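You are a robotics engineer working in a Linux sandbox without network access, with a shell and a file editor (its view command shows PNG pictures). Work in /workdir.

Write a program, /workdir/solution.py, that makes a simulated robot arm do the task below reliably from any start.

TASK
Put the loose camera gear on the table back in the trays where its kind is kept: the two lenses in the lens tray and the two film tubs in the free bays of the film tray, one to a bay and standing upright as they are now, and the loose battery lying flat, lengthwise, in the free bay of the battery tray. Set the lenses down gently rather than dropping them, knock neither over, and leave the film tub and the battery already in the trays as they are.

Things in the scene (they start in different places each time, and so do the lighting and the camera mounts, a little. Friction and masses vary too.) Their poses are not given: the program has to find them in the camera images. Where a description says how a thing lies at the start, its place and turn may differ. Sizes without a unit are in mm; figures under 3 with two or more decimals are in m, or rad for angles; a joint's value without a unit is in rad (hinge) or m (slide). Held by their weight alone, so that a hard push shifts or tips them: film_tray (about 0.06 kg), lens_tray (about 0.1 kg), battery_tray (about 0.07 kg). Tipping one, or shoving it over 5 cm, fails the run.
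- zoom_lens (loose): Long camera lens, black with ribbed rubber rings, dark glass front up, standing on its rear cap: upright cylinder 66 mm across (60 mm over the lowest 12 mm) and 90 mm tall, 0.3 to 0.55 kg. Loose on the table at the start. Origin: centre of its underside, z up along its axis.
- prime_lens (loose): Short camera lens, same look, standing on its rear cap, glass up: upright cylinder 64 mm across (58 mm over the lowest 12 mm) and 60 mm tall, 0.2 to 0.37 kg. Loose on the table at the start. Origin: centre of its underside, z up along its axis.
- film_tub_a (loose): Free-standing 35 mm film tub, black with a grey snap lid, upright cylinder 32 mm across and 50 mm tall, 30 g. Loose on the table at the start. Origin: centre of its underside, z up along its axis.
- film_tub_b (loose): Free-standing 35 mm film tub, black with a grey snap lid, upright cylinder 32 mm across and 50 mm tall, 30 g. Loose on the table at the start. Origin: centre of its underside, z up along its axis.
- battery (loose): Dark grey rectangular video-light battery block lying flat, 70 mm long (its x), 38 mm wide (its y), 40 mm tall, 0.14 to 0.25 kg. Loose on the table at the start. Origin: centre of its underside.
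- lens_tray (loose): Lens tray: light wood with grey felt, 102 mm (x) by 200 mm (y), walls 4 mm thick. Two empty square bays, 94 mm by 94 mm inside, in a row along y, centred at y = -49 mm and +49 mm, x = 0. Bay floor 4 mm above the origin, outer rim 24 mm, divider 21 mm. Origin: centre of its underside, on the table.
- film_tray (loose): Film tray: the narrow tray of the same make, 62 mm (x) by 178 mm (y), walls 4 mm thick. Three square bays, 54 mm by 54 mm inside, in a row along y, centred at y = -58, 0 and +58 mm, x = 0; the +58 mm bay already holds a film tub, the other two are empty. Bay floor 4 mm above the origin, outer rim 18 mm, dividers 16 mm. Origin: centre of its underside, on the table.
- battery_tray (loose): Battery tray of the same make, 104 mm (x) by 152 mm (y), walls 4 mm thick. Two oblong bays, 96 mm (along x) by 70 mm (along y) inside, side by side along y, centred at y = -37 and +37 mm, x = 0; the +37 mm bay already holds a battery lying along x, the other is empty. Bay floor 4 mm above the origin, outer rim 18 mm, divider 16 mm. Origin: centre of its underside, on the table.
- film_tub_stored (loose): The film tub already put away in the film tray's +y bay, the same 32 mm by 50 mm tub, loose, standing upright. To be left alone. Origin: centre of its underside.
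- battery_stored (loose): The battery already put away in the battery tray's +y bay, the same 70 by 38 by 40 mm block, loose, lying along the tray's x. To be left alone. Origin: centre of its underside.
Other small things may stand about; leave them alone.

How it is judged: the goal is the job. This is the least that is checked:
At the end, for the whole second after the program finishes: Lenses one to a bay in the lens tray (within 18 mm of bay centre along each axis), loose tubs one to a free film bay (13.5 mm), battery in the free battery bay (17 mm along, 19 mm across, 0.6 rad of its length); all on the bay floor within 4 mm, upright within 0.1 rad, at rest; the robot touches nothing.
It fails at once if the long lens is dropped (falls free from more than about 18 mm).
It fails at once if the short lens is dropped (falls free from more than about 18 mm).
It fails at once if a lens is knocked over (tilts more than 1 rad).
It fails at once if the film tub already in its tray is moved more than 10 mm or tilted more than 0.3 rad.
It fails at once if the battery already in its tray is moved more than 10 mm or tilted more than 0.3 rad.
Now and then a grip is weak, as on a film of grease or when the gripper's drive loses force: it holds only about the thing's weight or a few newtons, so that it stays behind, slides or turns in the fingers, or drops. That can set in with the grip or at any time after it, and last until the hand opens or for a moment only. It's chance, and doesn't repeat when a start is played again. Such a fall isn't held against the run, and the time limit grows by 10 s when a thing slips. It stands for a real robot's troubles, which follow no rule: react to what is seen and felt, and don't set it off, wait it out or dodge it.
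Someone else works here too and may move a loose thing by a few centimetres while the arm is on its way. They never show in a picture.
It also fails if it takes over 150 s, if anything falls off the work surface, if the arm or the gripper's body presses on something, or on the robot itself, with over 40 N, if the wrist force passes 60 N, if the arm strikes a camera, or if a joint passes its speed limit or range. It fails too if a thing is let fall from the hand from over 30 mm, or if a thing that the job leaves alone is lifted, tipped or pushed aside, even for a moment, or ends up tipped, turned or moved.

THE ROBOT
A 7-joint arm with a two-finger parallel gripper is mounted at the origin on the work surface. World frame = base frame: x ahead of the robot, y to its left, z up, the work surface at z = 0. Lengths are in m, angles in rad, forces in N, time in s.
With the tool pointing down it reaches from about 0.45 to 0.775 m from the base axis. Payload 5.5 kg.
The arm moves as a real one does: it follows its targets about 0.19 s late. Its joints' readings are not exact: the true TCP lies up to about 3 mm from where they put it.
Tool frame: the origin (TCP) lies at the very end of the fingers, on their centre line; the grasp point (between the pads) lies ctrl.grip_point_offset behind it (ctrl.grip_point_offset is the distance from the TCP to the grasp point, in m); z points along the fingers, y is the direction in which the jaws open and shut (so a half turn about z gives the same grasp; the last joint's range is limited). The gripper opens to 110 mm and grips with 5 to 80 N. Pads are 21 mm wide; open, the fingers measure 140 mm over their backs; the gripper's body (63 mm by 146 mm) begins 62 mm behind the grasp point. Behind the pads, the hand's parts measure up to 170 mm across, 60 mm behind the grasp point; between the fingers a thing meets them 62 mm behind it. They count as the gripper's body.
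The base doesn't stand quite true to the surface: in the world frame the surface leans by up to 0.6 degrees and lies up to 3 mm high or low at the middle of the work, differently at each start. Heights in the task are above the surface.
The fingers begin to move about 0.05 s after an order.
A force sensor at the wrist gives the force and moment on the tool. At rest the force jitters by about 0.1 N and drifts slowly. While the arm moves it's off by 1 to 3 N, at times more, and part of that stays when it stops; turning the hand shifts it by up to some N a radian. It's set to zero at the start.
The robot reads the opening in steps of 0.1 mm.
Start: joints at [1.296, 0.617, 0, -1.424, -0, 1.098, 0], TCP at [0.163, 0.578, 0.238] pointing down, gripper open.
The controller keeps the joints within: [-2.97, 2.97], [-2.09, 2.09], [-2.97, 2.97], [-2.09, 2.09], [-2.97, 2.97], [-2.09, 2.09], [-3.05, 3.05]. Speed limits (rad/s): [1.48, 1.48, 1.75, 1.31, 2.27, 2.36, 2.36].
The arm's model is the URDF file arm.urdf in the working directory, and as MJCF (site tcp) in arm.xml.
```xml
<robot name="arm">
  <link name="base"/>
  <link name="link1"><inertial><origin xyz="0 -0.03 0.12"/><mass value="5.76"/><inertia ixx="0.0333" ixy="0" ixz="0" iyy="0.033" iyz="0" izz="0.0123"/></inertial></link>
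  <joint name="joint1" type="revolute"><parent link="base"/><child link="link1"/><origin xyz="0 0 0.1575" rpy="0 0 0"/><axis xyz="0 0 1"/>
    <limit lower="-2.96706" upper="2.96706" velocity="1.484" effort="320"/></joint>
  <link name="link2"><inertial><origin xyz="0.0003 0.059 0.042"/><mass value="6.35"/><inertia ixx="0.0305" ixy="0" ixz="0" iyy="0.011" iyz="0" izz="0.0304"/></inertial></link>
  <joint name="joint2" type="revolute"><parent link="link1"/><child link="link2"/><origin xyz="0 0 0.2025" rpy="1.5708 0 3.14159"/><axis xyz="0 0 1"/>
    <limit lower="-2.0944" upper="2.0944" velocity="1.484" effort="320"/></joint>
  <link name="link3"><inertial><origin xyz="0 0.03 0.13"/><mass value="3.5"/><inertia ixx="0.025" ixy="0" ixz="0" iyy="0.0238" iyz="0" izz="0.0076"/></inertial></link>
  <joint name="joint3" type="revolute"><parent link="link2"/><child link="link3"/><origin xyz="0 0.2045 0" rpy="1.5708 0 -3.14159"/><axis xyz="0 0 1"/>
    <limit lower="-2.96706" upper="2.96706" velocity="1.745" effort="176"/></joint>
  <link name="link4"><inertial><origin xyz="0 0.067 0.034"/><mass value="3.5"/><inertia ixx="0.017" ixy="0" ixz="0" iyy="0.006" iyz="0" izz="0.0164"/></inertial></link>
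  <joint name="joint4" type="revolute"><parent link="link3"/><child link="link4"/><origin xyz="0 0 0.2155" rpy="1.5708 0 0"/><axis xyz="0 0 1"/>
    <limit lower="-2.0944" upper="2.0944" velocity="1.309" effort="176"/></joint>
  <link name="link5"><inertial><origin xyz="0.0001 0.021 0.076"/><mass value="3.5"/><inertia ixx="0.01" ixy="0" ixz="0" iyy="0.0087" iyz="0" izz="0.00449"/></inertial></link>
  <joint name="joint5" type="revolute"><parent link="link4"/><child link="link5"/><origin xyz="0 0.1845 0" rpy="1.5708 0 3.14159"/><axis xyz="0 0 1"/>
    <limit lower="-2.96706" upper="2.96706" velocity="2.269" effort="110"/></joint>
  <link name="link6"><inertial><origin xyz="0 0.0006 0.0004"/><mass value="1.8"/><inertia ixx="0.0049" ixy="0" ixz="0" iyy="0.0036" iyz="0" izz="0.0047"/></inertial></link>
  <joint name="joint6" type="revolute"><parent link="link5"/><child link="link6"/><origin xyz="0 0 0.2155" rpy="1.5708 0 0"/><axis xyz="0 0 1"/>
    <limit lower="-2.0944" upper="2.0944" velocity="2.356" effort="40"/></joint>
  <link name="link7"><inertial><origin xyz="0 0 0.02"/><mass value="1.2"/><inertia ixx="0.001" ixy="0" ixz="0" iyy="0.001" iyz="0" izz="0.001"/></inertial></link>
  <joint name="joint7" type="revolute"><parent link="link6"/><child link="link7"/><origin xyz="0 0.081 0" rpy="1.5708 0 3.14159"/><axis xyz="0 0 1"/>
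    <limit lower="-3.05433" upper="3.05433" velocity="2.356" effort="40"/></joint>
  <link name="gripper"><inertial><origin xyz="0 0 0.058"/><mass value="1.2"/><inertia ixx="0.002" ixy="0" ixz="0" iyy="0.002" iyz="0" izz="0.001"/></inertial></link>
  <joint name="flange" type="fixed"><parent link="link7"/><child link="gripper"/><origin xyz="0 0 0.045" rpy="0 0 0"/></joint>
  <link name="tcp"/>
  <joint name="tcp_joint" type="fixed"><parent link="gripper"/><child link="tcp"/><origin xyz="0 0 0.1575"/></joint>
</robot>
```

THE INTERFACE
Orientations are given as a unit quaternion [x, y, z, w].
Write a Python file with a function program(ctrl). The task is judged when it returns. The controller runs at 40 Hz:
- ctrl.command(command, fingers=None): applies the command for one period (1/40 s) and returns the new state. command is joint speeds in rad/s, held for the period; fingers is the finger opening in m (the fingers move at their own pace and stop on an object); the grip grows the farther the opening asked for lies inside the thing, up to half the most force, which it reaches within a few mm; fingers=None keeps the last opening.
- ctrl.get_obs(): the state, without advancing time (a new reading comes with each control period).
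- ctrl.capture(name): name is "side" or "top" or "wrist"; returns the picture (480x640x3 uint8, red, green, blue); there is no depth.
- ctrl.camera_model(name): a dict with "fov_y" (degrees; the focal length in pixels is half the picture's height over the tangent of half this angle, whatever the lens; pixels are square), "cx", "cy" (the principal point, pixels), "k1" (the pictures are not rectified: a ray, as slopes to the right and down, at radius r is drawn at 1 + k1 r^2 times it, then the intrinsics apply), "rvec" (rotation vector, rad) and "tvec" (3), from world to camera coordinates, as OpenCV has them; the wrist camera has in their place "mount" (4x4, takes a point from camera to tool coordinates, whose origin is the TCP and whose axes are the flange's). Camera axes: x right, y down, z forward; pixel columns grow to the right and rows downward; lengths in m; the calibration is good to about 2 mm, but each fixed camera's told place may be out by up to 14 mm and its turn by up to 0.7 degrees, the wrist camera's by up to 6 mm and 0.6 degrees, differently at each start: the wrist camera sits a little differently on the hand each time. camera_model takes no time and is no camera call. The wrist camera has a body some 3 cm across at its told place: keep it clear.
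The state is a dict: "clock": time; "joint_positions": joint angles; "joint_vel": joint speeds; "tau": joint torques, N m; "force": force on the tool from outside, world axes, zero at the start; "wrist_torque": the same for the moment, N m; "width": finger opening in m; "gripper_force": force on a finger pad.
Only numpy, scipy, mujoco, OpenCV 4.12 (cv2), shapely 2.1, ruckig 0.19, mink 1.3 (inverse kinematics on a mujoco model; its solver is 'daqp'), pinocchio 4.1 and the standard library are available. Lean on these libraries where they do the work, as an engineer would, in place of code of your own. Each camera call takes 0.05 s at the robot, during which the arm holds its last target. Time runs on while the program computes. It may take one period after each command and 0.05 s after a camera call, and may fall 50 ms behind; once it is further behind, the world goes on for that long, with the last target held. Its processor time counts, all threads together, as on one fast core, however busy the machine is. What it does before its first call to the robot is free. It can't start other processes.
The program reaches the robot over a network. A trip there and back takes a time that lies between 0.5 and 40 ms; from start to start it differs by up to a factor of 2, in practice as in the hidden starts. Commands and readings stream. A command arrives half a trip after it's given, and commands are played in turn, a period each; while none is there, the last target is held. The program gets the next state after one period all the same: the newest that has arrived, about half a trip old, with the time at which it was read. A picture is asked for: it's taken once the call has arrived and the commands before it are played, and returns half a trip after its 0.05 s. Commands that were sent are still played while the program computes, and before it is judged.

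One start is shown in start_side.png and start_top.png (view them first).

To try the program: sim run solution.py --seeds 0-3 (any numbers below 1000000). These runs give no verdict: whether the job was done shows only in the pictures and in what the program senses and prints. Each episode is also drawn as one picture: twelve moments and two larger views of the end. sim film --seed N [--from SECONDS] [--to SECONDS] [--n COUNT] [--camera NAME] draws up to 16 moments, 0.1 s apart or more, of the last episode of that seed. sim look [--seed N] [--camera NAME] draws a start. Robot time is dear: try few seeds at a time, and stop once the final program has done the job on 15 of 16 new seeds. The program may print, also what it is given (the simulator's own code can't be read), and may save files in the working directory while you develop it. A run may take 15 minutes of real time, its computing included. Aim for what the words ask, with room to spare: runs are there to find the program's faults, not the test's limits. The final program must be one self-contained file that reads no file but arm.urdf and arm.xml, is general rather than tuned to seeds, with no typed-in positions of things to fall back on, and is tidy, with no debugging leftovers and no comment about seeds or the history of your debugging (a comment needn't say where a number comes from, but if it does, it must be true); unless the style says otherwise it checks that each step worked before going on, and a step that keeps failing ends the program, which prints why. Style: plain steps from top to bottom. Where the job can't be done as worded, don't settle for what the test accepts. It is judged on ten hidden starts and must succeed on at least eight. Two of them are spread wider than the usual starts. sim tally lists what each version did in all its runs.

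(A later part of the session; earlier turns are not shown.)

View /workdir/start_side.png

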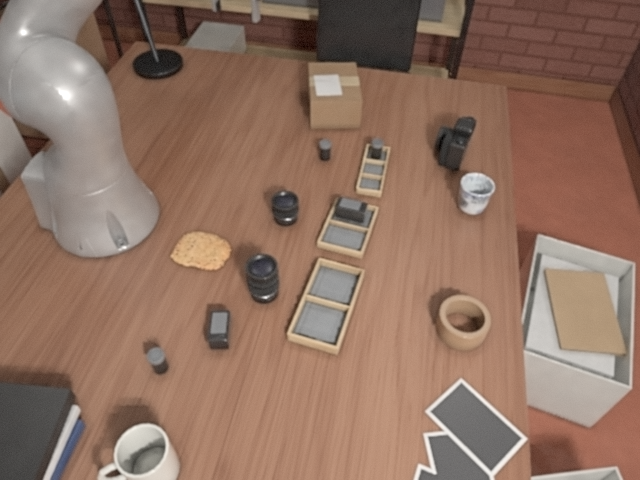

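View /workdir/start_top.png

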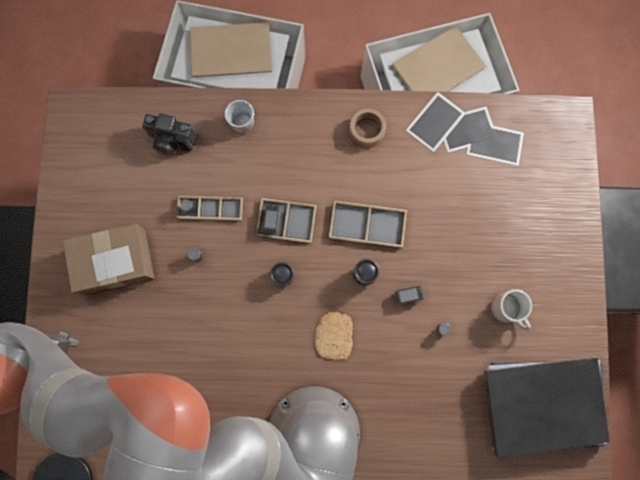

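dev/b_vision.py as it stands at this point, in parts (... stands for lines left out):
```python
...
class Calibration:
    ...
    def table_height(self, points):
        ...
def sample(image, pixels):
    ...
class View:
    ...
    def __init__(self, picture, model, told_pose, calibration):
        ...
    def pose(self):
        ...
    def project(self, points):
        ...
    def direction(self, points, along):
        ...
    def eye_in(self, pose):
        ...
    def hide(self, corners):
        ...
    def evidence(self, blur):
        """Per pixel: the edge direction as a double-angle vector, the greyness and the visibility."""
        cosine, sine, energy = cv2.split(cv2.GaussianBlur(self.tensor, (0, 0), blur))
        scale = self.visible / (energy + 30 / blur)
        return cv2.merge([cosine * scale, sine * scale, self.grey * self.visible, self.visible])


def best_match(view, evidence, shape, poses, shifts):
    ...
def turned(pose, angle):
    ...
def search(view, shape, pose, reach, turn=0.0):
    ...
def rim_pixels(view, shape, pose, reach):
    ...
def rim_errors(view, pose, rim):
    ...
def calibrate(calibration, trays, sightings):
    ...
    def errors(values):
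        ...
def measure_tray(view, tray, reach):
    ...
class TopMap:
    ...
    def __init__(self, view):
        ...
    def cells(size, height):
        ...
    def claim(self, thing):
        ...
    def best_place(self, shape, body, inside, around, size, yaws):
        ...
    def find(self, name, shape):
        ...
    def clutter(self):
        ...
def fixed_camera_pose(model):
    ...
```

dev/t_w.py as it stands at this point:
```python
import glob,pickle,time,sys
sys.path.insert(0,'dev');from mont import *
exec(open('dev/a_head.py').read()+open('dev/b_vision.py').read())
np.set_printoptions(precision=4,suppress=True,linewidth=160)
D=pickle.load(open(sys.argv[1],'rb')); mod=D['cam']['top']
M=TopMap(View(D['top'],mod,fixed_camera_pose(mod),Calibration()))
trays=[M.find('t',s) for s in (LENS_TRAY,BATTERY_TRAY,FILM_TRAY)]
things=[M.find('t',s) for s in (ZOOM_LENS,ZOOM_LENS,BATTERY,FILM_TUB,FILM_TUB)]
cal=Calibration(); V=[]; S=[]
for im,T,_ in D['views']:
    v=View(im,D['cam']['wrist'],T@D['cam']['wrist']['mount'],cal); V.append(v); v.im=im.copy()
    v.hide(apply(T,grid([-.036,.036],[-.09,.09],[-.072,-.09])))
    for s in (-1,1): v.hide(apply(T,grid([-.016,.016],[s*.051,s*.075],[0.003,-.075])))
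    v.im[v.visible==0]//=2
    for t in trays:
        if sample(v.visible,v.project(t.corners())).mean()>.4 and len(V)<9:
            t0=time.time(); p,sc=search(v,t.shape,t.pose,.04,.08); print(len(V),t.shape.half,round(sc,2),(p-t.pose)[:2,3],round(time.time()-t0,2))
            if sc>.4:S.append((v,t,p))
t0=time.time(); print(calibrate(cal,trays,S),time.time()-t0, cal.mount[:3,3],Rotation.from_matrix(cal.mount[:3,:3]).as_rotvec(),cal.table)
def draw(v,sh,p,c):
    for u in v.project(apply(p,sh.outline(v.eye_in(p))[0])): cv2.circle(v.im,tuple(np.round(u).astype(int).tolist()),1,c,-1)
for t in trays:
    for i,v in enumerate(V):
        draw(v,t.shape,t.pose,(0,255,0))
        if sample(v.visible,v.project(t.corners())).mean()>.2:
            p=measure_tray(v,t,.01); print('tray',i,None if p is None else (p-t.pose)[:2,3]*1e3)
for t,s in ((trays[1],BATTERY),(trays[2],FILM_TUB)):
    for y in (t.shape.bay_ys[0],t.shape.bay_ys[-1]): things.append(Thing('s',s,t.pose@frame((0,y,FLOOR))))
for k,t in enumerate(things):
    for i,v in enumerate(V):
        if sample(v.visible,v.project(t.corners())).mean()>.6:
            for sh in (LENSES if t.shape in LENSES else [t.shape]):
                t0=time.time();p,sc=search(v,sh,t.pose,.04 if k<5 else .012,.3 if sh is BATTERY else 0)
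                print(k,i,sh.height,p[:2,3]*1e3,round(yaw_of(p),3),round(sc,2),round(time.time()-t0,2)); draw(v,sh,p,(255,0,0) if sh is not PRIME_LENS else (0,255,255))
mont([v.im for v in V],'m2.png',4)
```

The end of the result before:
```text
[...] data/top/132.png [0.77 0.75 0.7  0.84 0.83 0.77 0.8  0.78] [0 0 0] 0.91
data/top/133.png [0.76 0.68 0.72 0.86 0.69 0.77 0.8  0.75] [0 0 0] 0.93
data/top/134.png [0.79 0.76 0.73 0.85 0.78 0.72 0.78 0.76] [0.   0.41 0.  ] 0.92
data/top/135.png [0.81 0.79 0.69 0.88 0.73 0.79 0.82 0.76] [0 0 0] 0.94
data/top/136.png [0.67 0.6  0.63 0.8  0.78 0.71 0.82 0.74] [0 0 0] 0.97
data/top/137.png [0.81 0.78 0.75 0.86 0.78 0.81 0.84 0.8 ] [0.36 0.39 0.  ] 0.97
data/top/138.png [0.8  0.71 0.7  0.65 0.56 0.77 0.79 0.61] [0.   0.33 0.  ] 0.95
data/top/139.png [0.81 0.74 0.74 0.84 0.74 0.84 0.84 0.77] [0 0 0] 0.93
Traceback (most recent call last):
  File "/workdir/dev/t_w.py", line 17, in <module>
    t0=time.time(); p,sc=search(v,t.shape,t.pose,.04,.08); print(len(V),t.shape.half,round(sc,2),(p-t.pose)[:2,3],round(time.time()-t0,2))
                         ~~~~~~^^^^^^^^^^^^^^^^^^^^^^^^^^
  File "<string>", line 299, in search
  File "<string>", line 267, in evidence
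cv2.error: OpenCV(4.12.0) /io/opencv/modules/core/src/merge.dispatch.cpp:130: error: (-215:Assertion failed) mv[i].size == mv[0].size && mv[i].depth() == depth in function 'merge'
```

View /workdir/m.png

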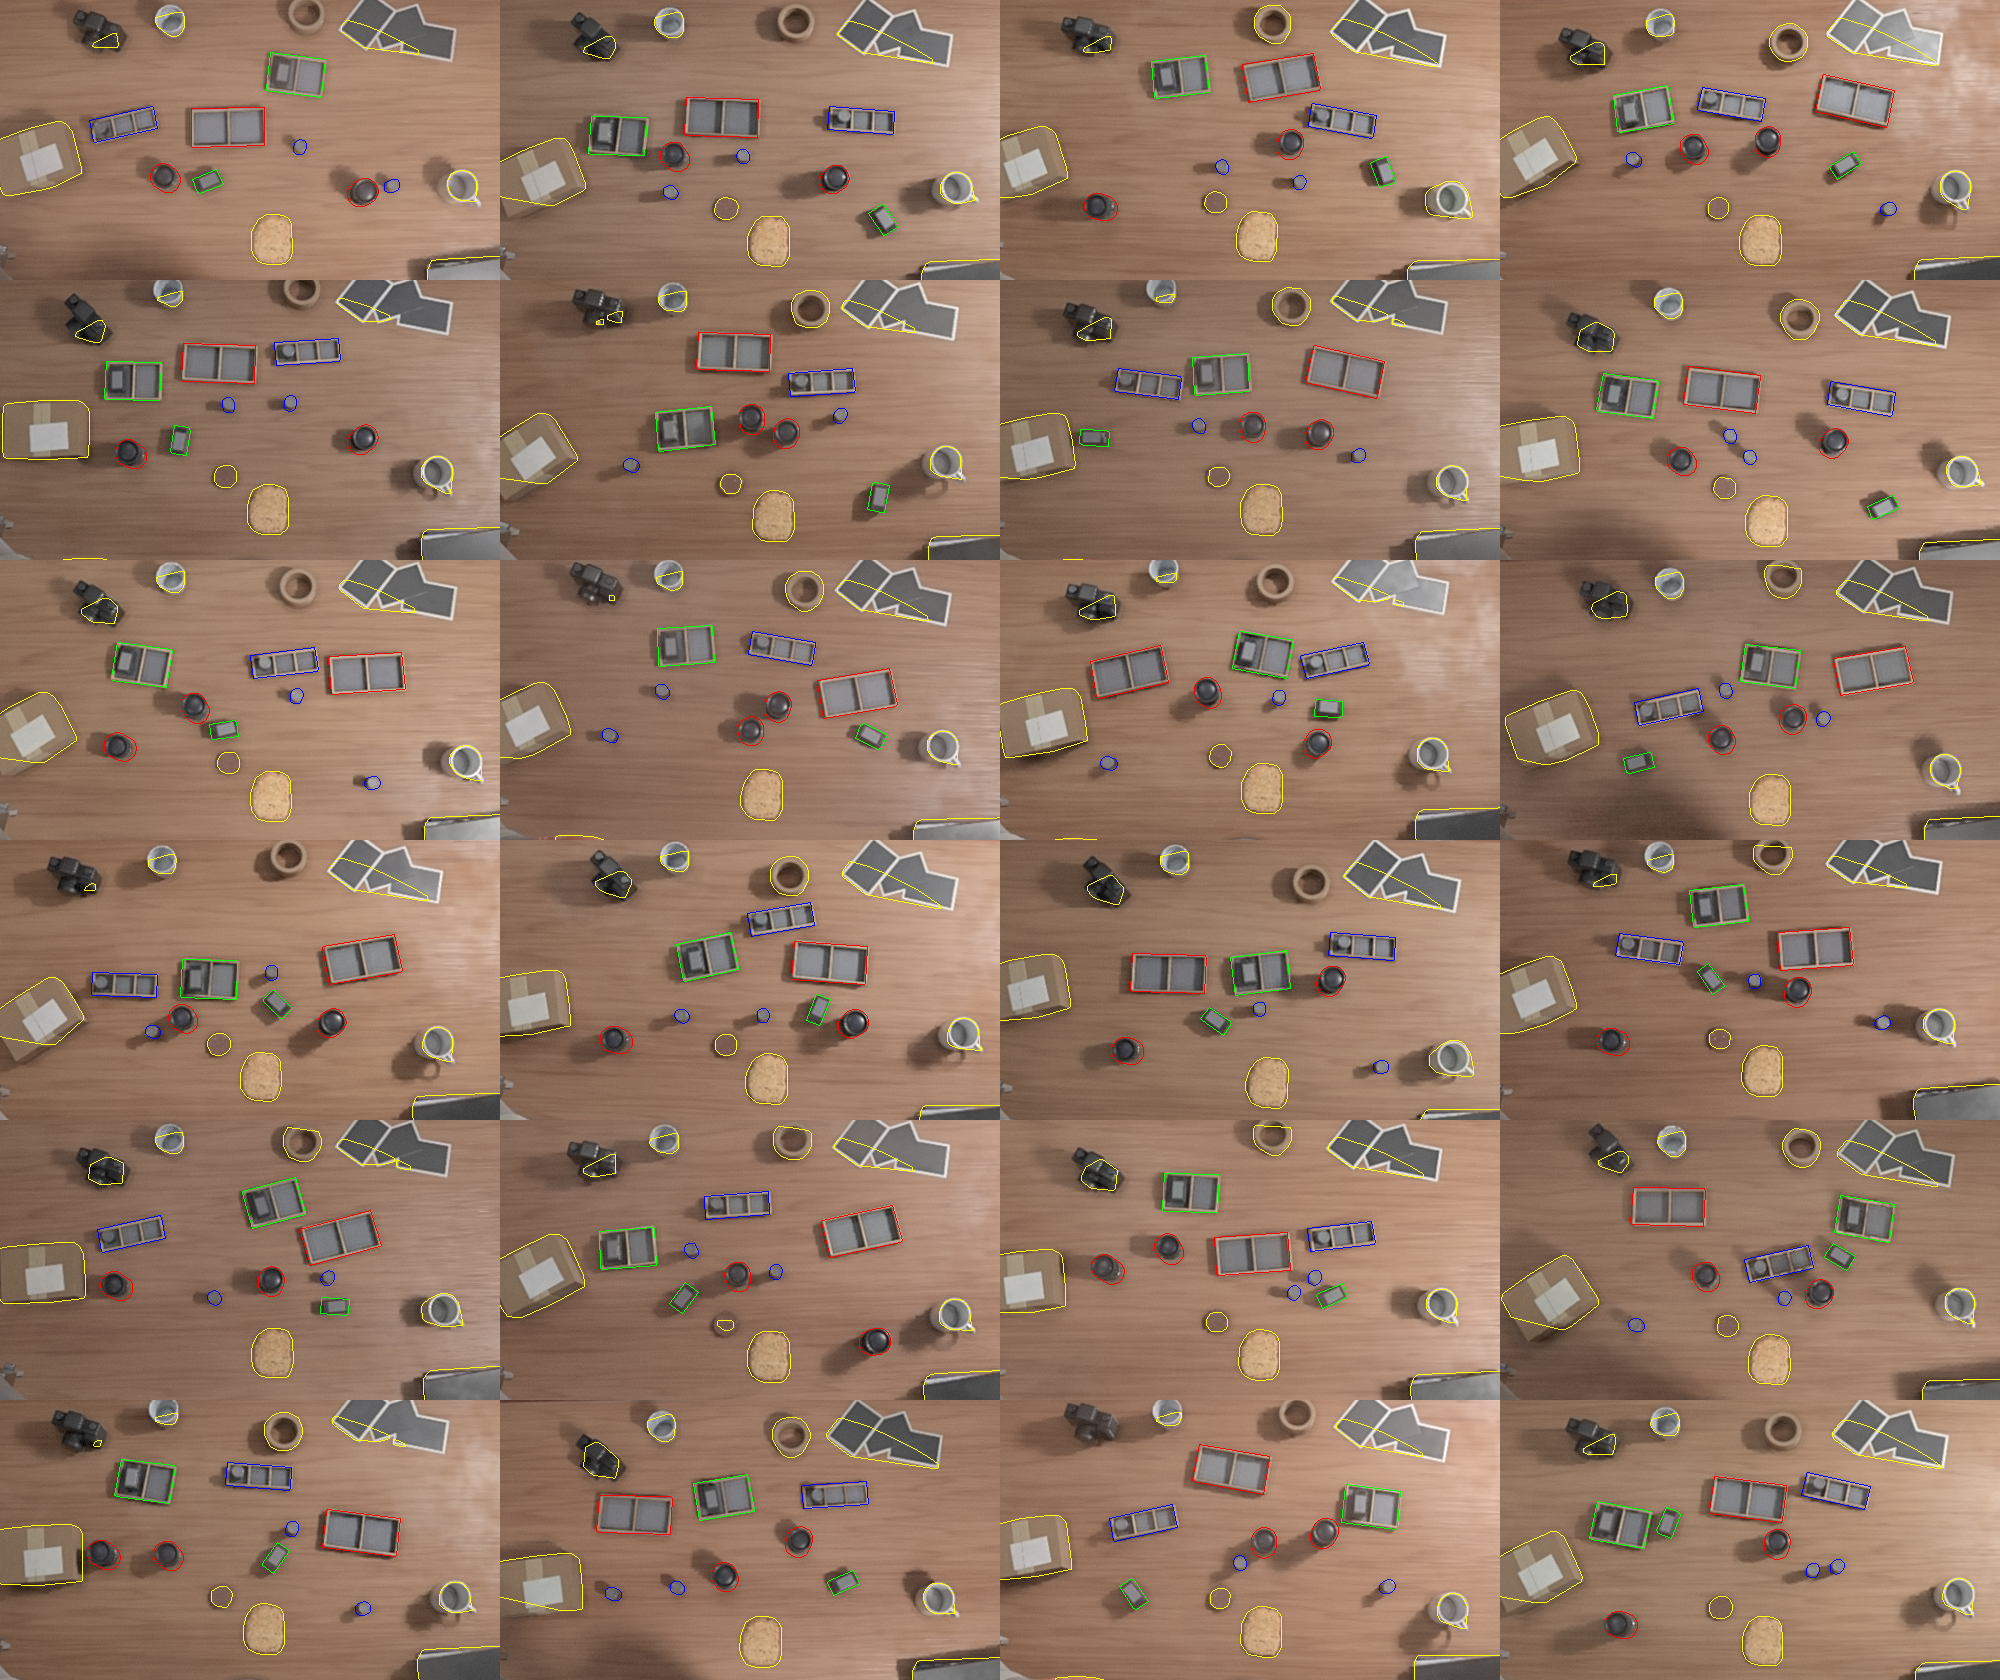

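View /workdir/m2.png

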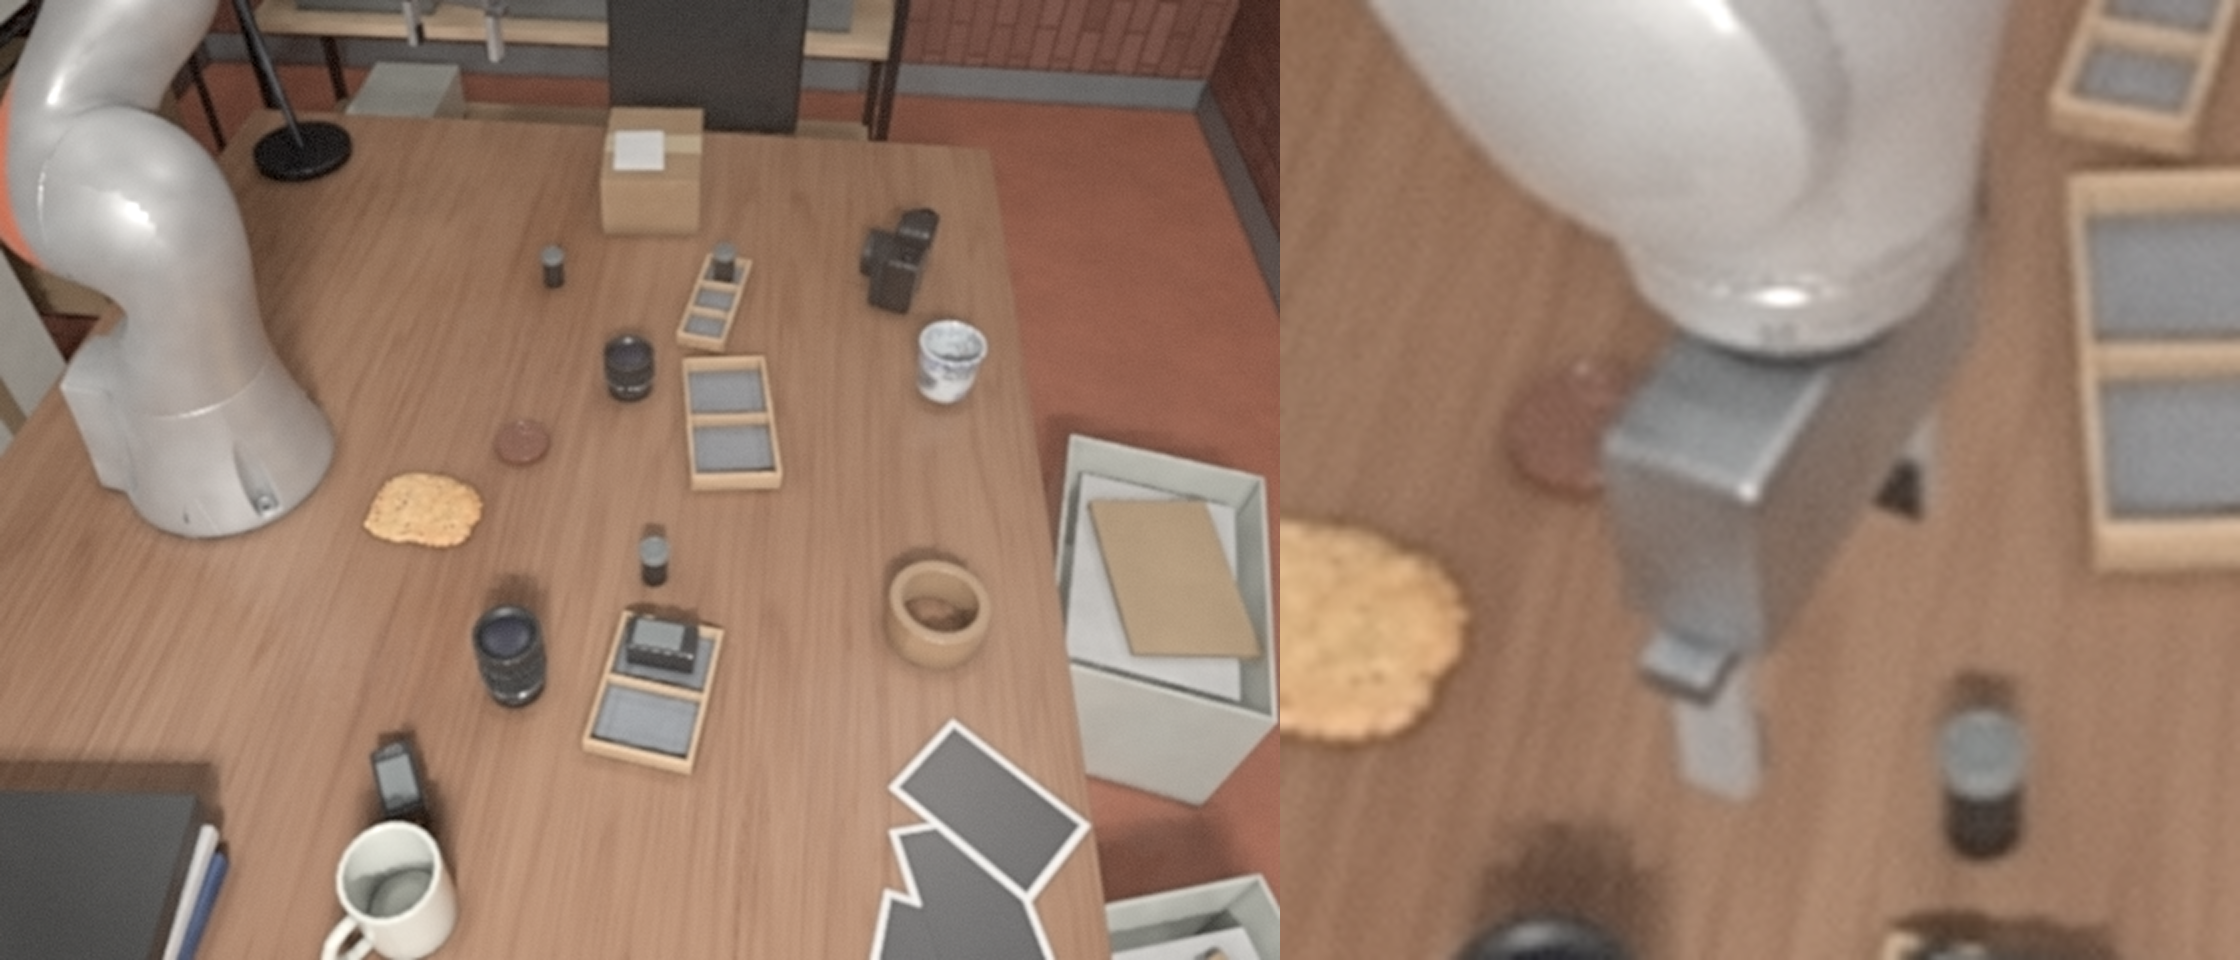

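```bash
cd /workdir; sed -i 's|scale = self.visible / (energy + 30 / blur)|scale = self.visible / (energy + np.float32(30 / blur))|' dev/b_vision.py; OMP_NUM_THREADS=1 python dev/t_w.py data/s_35099.pkl
```

View /workdir/m2.png

```text
1 [0.051 0.1  ] 0.75 [-0.0054 -0.0006] 0.04
1 [0.031 0.089] 0.88 [-0.006   0.0024] 0.05
2 [0.051 0.1  ] 0.62 [-0.0054  0.0004] 0.04
2 [0.031 0.089] 0.89 [-0.0054  0.0016] 0.05
3 [0.051 0.1  ] 0.81 [-0.0076 -0.0056] 0.04
4 [0.052 0.076] 0.94 [-0.009  0.001] 0.04
5 [0.052 0.076] 0.94 [-0.0086  0.003 ] 0.04
6 [0.052 0.076] 0.92 [-0.0076  0.002 ] 0.04
7 [0.051 0.1  ] 0.7 [-0.008   0.0014] 0.04
8 [0.051 0.1  ] 0.84 [-0.002   0.0024] 0.04
8 [0.031 0.089] 0.77 [-0.007  0.004] 0.04
0.10725853186083521 0.13077735900878906 [ 0.0004 -0.0013  0.0033] [ 0.0004 -0.0009  0.0077] [0.001  0.0005 0.0072]
tray 0 [-0.2709  0.4023]
tray 1 [-0.396  -0.0966]
tray 2 [ 0.2454 -0.4736]
tray 6 [-0.1056 -0.448 ]
tray 7 [0.1245 0.2807]
tray 8 [ 0.2066 -0.037 ]
tray 3 [0.1064 0.1295]
tray 4 [-0.0606 -0.1848]
tray 5 [-0.0076  0.0571]
tray 9 [0.2317 0.4883]
tray 0 [0.1353 0.0591]
tray 1 [ 0.0184 -0.0172]
tray 7 [-0.2463  0.014 ]
tray 8 None
0 3 0.09 [ 406.6 -256.1] 0.0 0.5 0.02
0 3 0.06 [ 400.6 -257.1] 0.0 0.41 0.02
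0 4 0.09 [ 404.4 -254.9] 0.0 0.49 0.02
0 4 0.06 [ 394.6 -252.1] 0.0 0.44 0.02
0 5 0.09 [ 407.4 -257.1] 0.0 0.5 0.02
0 5 0.06 [ 392.  -255.1] 0.0 0.47 0.02
1 0 0.09 [457.1 180.8] 0.0 0.36 0.02
1 0 0.06 [458.5 179.6] 0.0 0.6 0.02
1 1 0.09 [457.5 177. ] 0.0 0.24 0.02
1 1 0.06 [458.5 179.6] 0.0 0.59 0.02
1 7 0.09 [475.1 176. ] 0.0 0.21 0.02
1 7 0.06 [459.1 179.6] 0.0 0.49 0.02
1 8 0.09 [461.9 174.4] 0.0 0.21 0.02
1 8 0.06 [455.9 180.6] 0.0 0.44 0.02
2 4 0.04 [ 331.  -387.4] -1.061 0.41 0.05
4 4 0.05 [ 526.5 -111.4] 0.0 0.46 0.02
4 6 0.05 [ 526.9 -110.4] 0.0 0.44 0.02
4 9 0.05 [ 527.1 -111. ] 0.0 0.42 0.02
5 3 0.04 [ 549.2131 -279.9449] -0.111 0.43 0.03
5 4 0.04 [ 528.8131 -302.9449] -0.1 0.56 0.03
5 5 0.04 [ 546.4131 -290.5449] -0.111 0.44 0.02
6 3 0.04 [ 548.0369 -214.8032] -0.067 0.69 0.03
6 4 0.04 [ 547.6369 -209.4032] -0.067 0.58 0.03
6 5 0.04 [ 548.4369 -207.4032] -0.089 0.52 0.03
7 0 0.05 [531.2315 311.2744] -0.139 0.45 0.01
7 1 0.05 [530.6315 306.0744] -0.139 0.39 0.01
7 7 0.05 [557.2315 285.6744] -0.139 0.38 0.01
```

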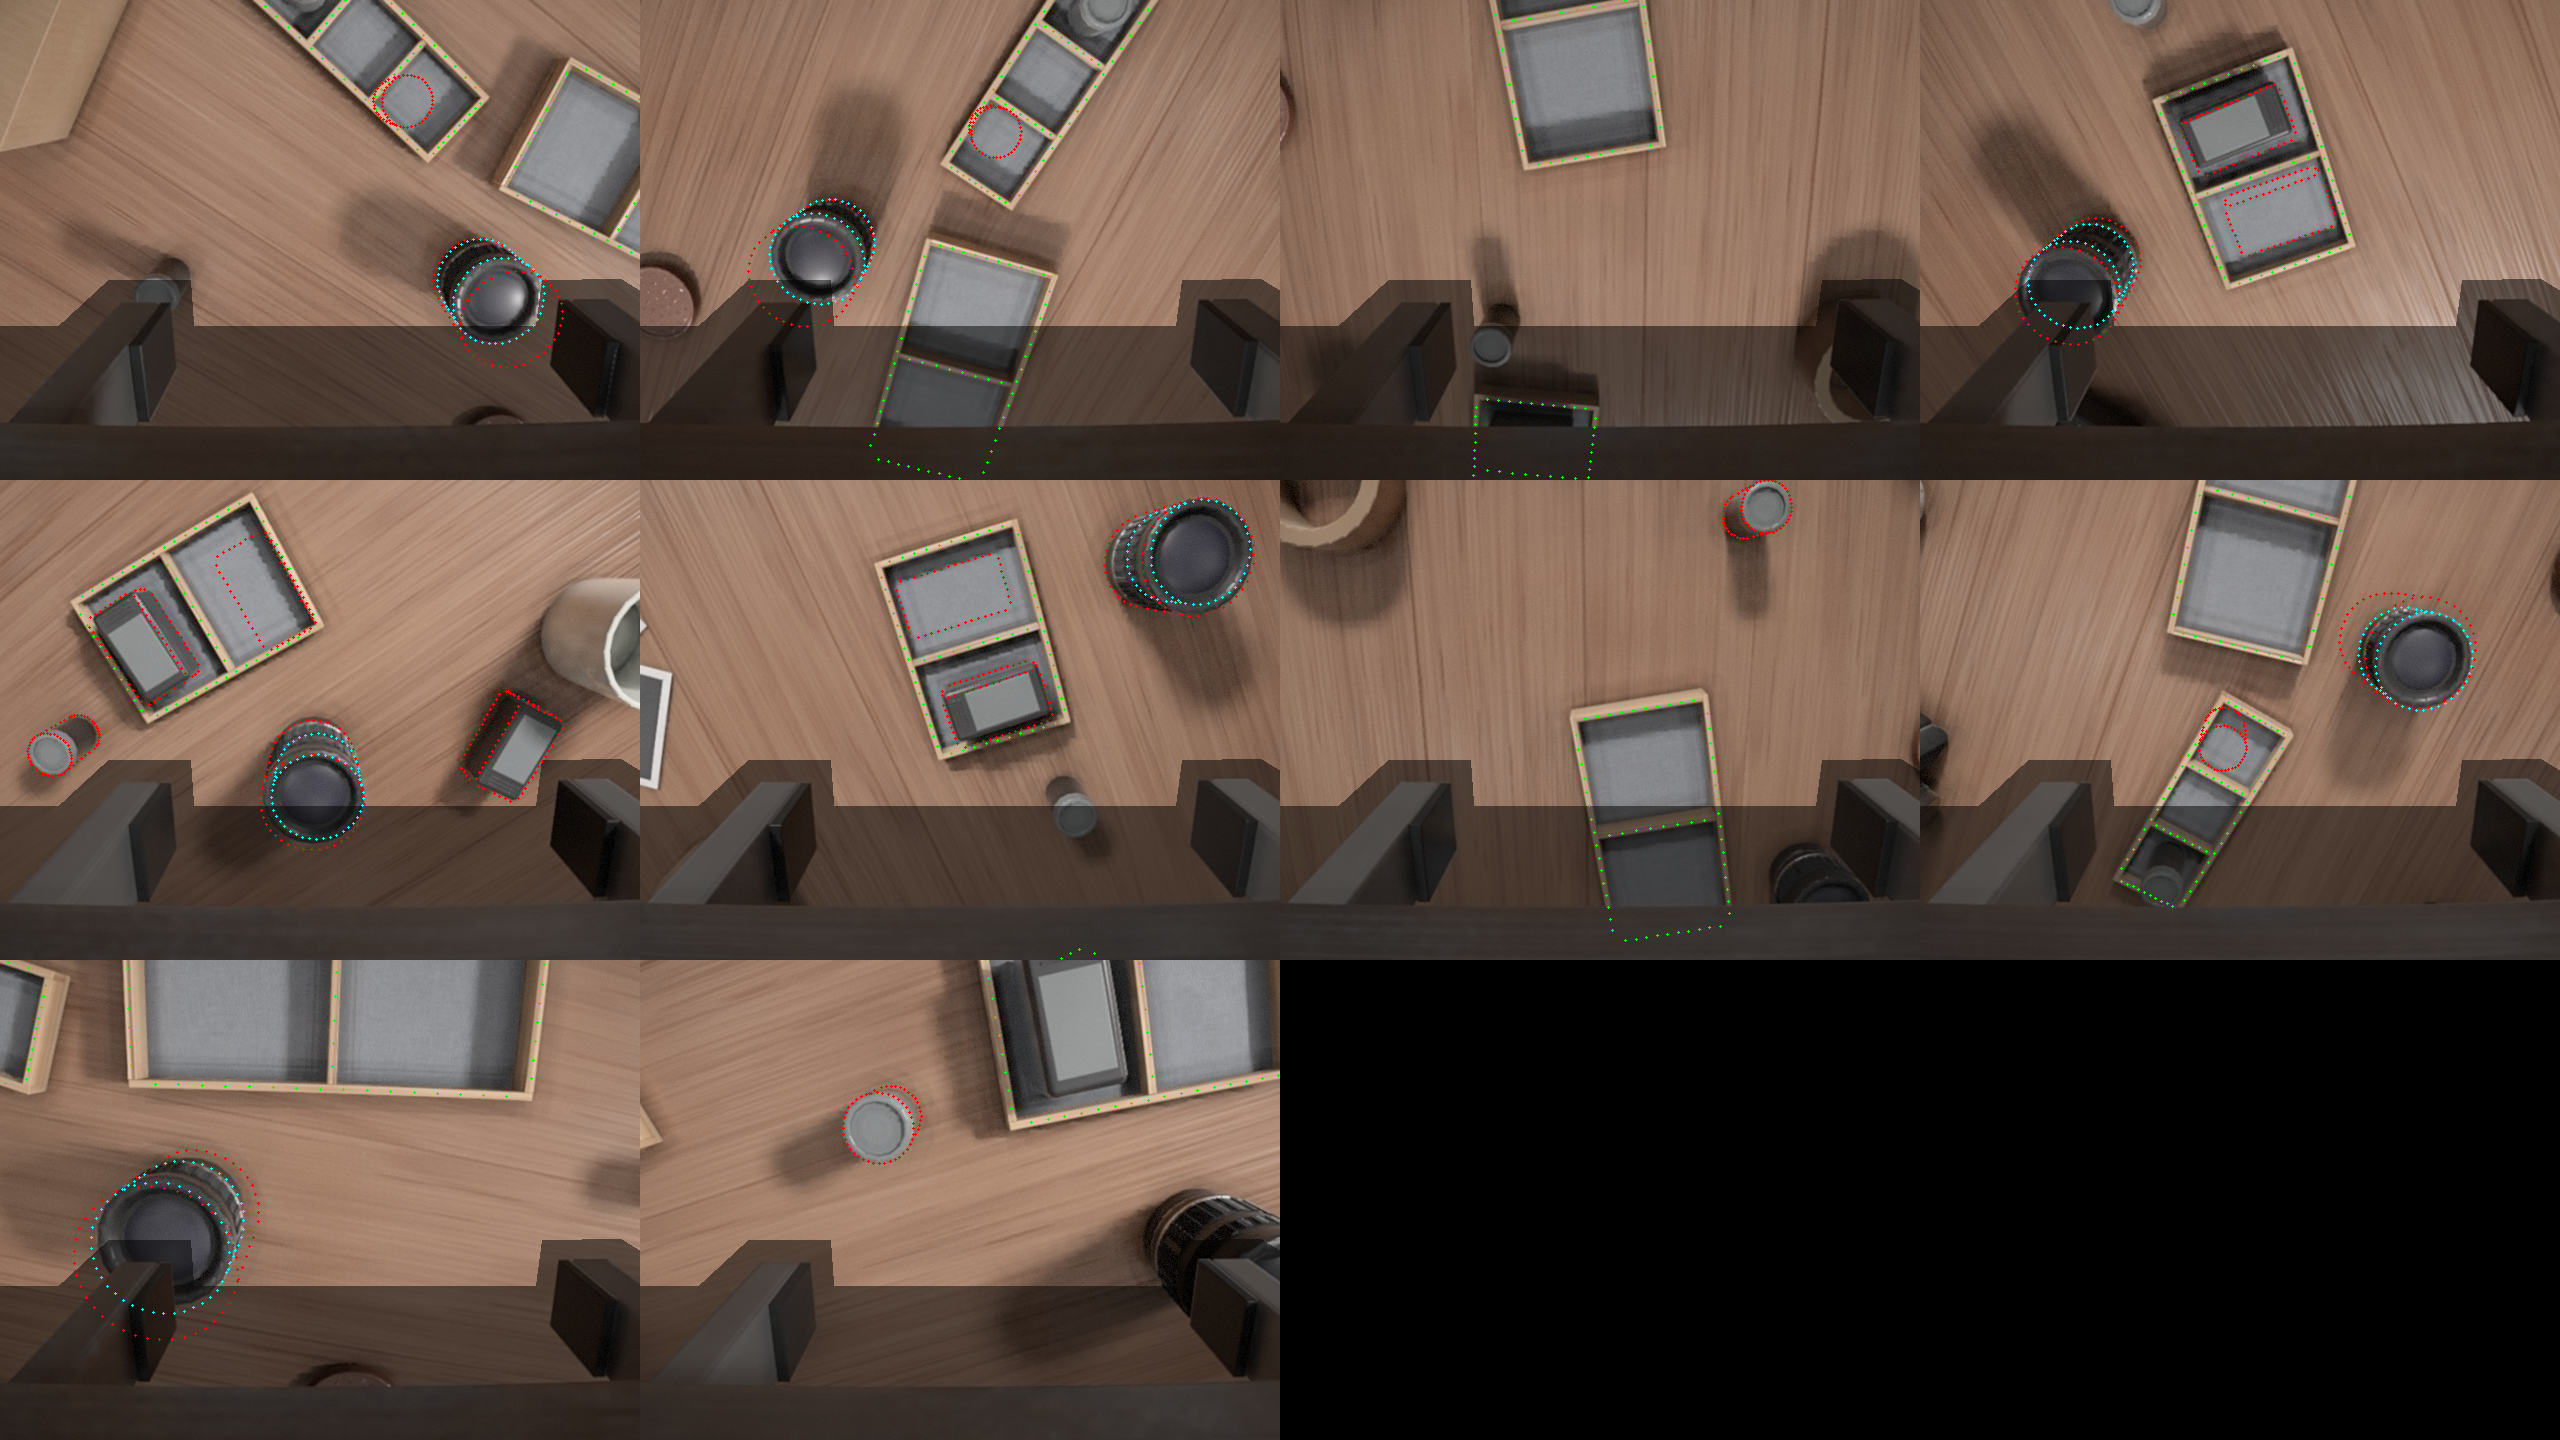

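```bash
cd /workdir; cat >> dev/t_w.py <<'E'
crops=[]
for k,t in enumerate(things):
    if k in (5,7): continue
    for i,v in enumerate(V):
        if sample(v.visible,v.project(t.corners())).mean()>.6:
            r=[(search(v,sh,t.pose,.03 if k<5 else .012,.3 if sh is BATTERY else 0),sh) for sh in (LENSES if t.shape in LENSES else [t.shape])]
            (p,sc),sh=max(r,key=lambda a:a[0][1])
            P=apply(p,grid(span(.05,.0003125),span(.05,.0003125),[sh.height])).reshape(321,321,3)
            c=np.clip(255*(sample(D['views'][i][0].astype(np.float32),v.project(P))/220)**.7,0,255).astype(np.uint8)
            for q in range(0,321,32): c[q,::4]=(255,0,0) if q==160 else (0,255,0); c[::4,q]=(255,0,0) if q==160 else (0,255,0)
            crops.append(c)
mont(crops[:18],sys.argv[2],6)
E
sed -i 's/grid(\[-.036,.036\]/grid([-.025,.025]/' dev/t_w.py
for f in 35099 76067 74546; do OMP_NUM_THREADS=1 python dev/t_w.py data/s_$f.pkl c_$f.png | grep -v '^tray' | awk 'NF>8 && /^0\./'; done; python -c "
import cv2,numpy as np
cv2.imwrite('m.png',np.vstack([cv2.imread(f'c_{f}.png') for f in (35099,76067)]))"; rm c_*.png
```

View /workdir/m.png

```text
0.07955754775598343 0.12449884414672852 [ 0.0002 -0.001   0.0034] [ 0.0012 -0.0005  0.008 ] [0.0009 0.0005 0.0079]
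0.09536303883088598 0.09023857116699219 [-0.0004  0.001   0.0031] [0.0023 0.0013 0.0011] [0.0005 0.007  0.002 ]
0.07286664269592737 0.11652016639709473 [-0.003   0.0044 -0.    ] [-0.0036  0.0013 -0.0017] [-0.0002  0.0004  0.007 ]
```

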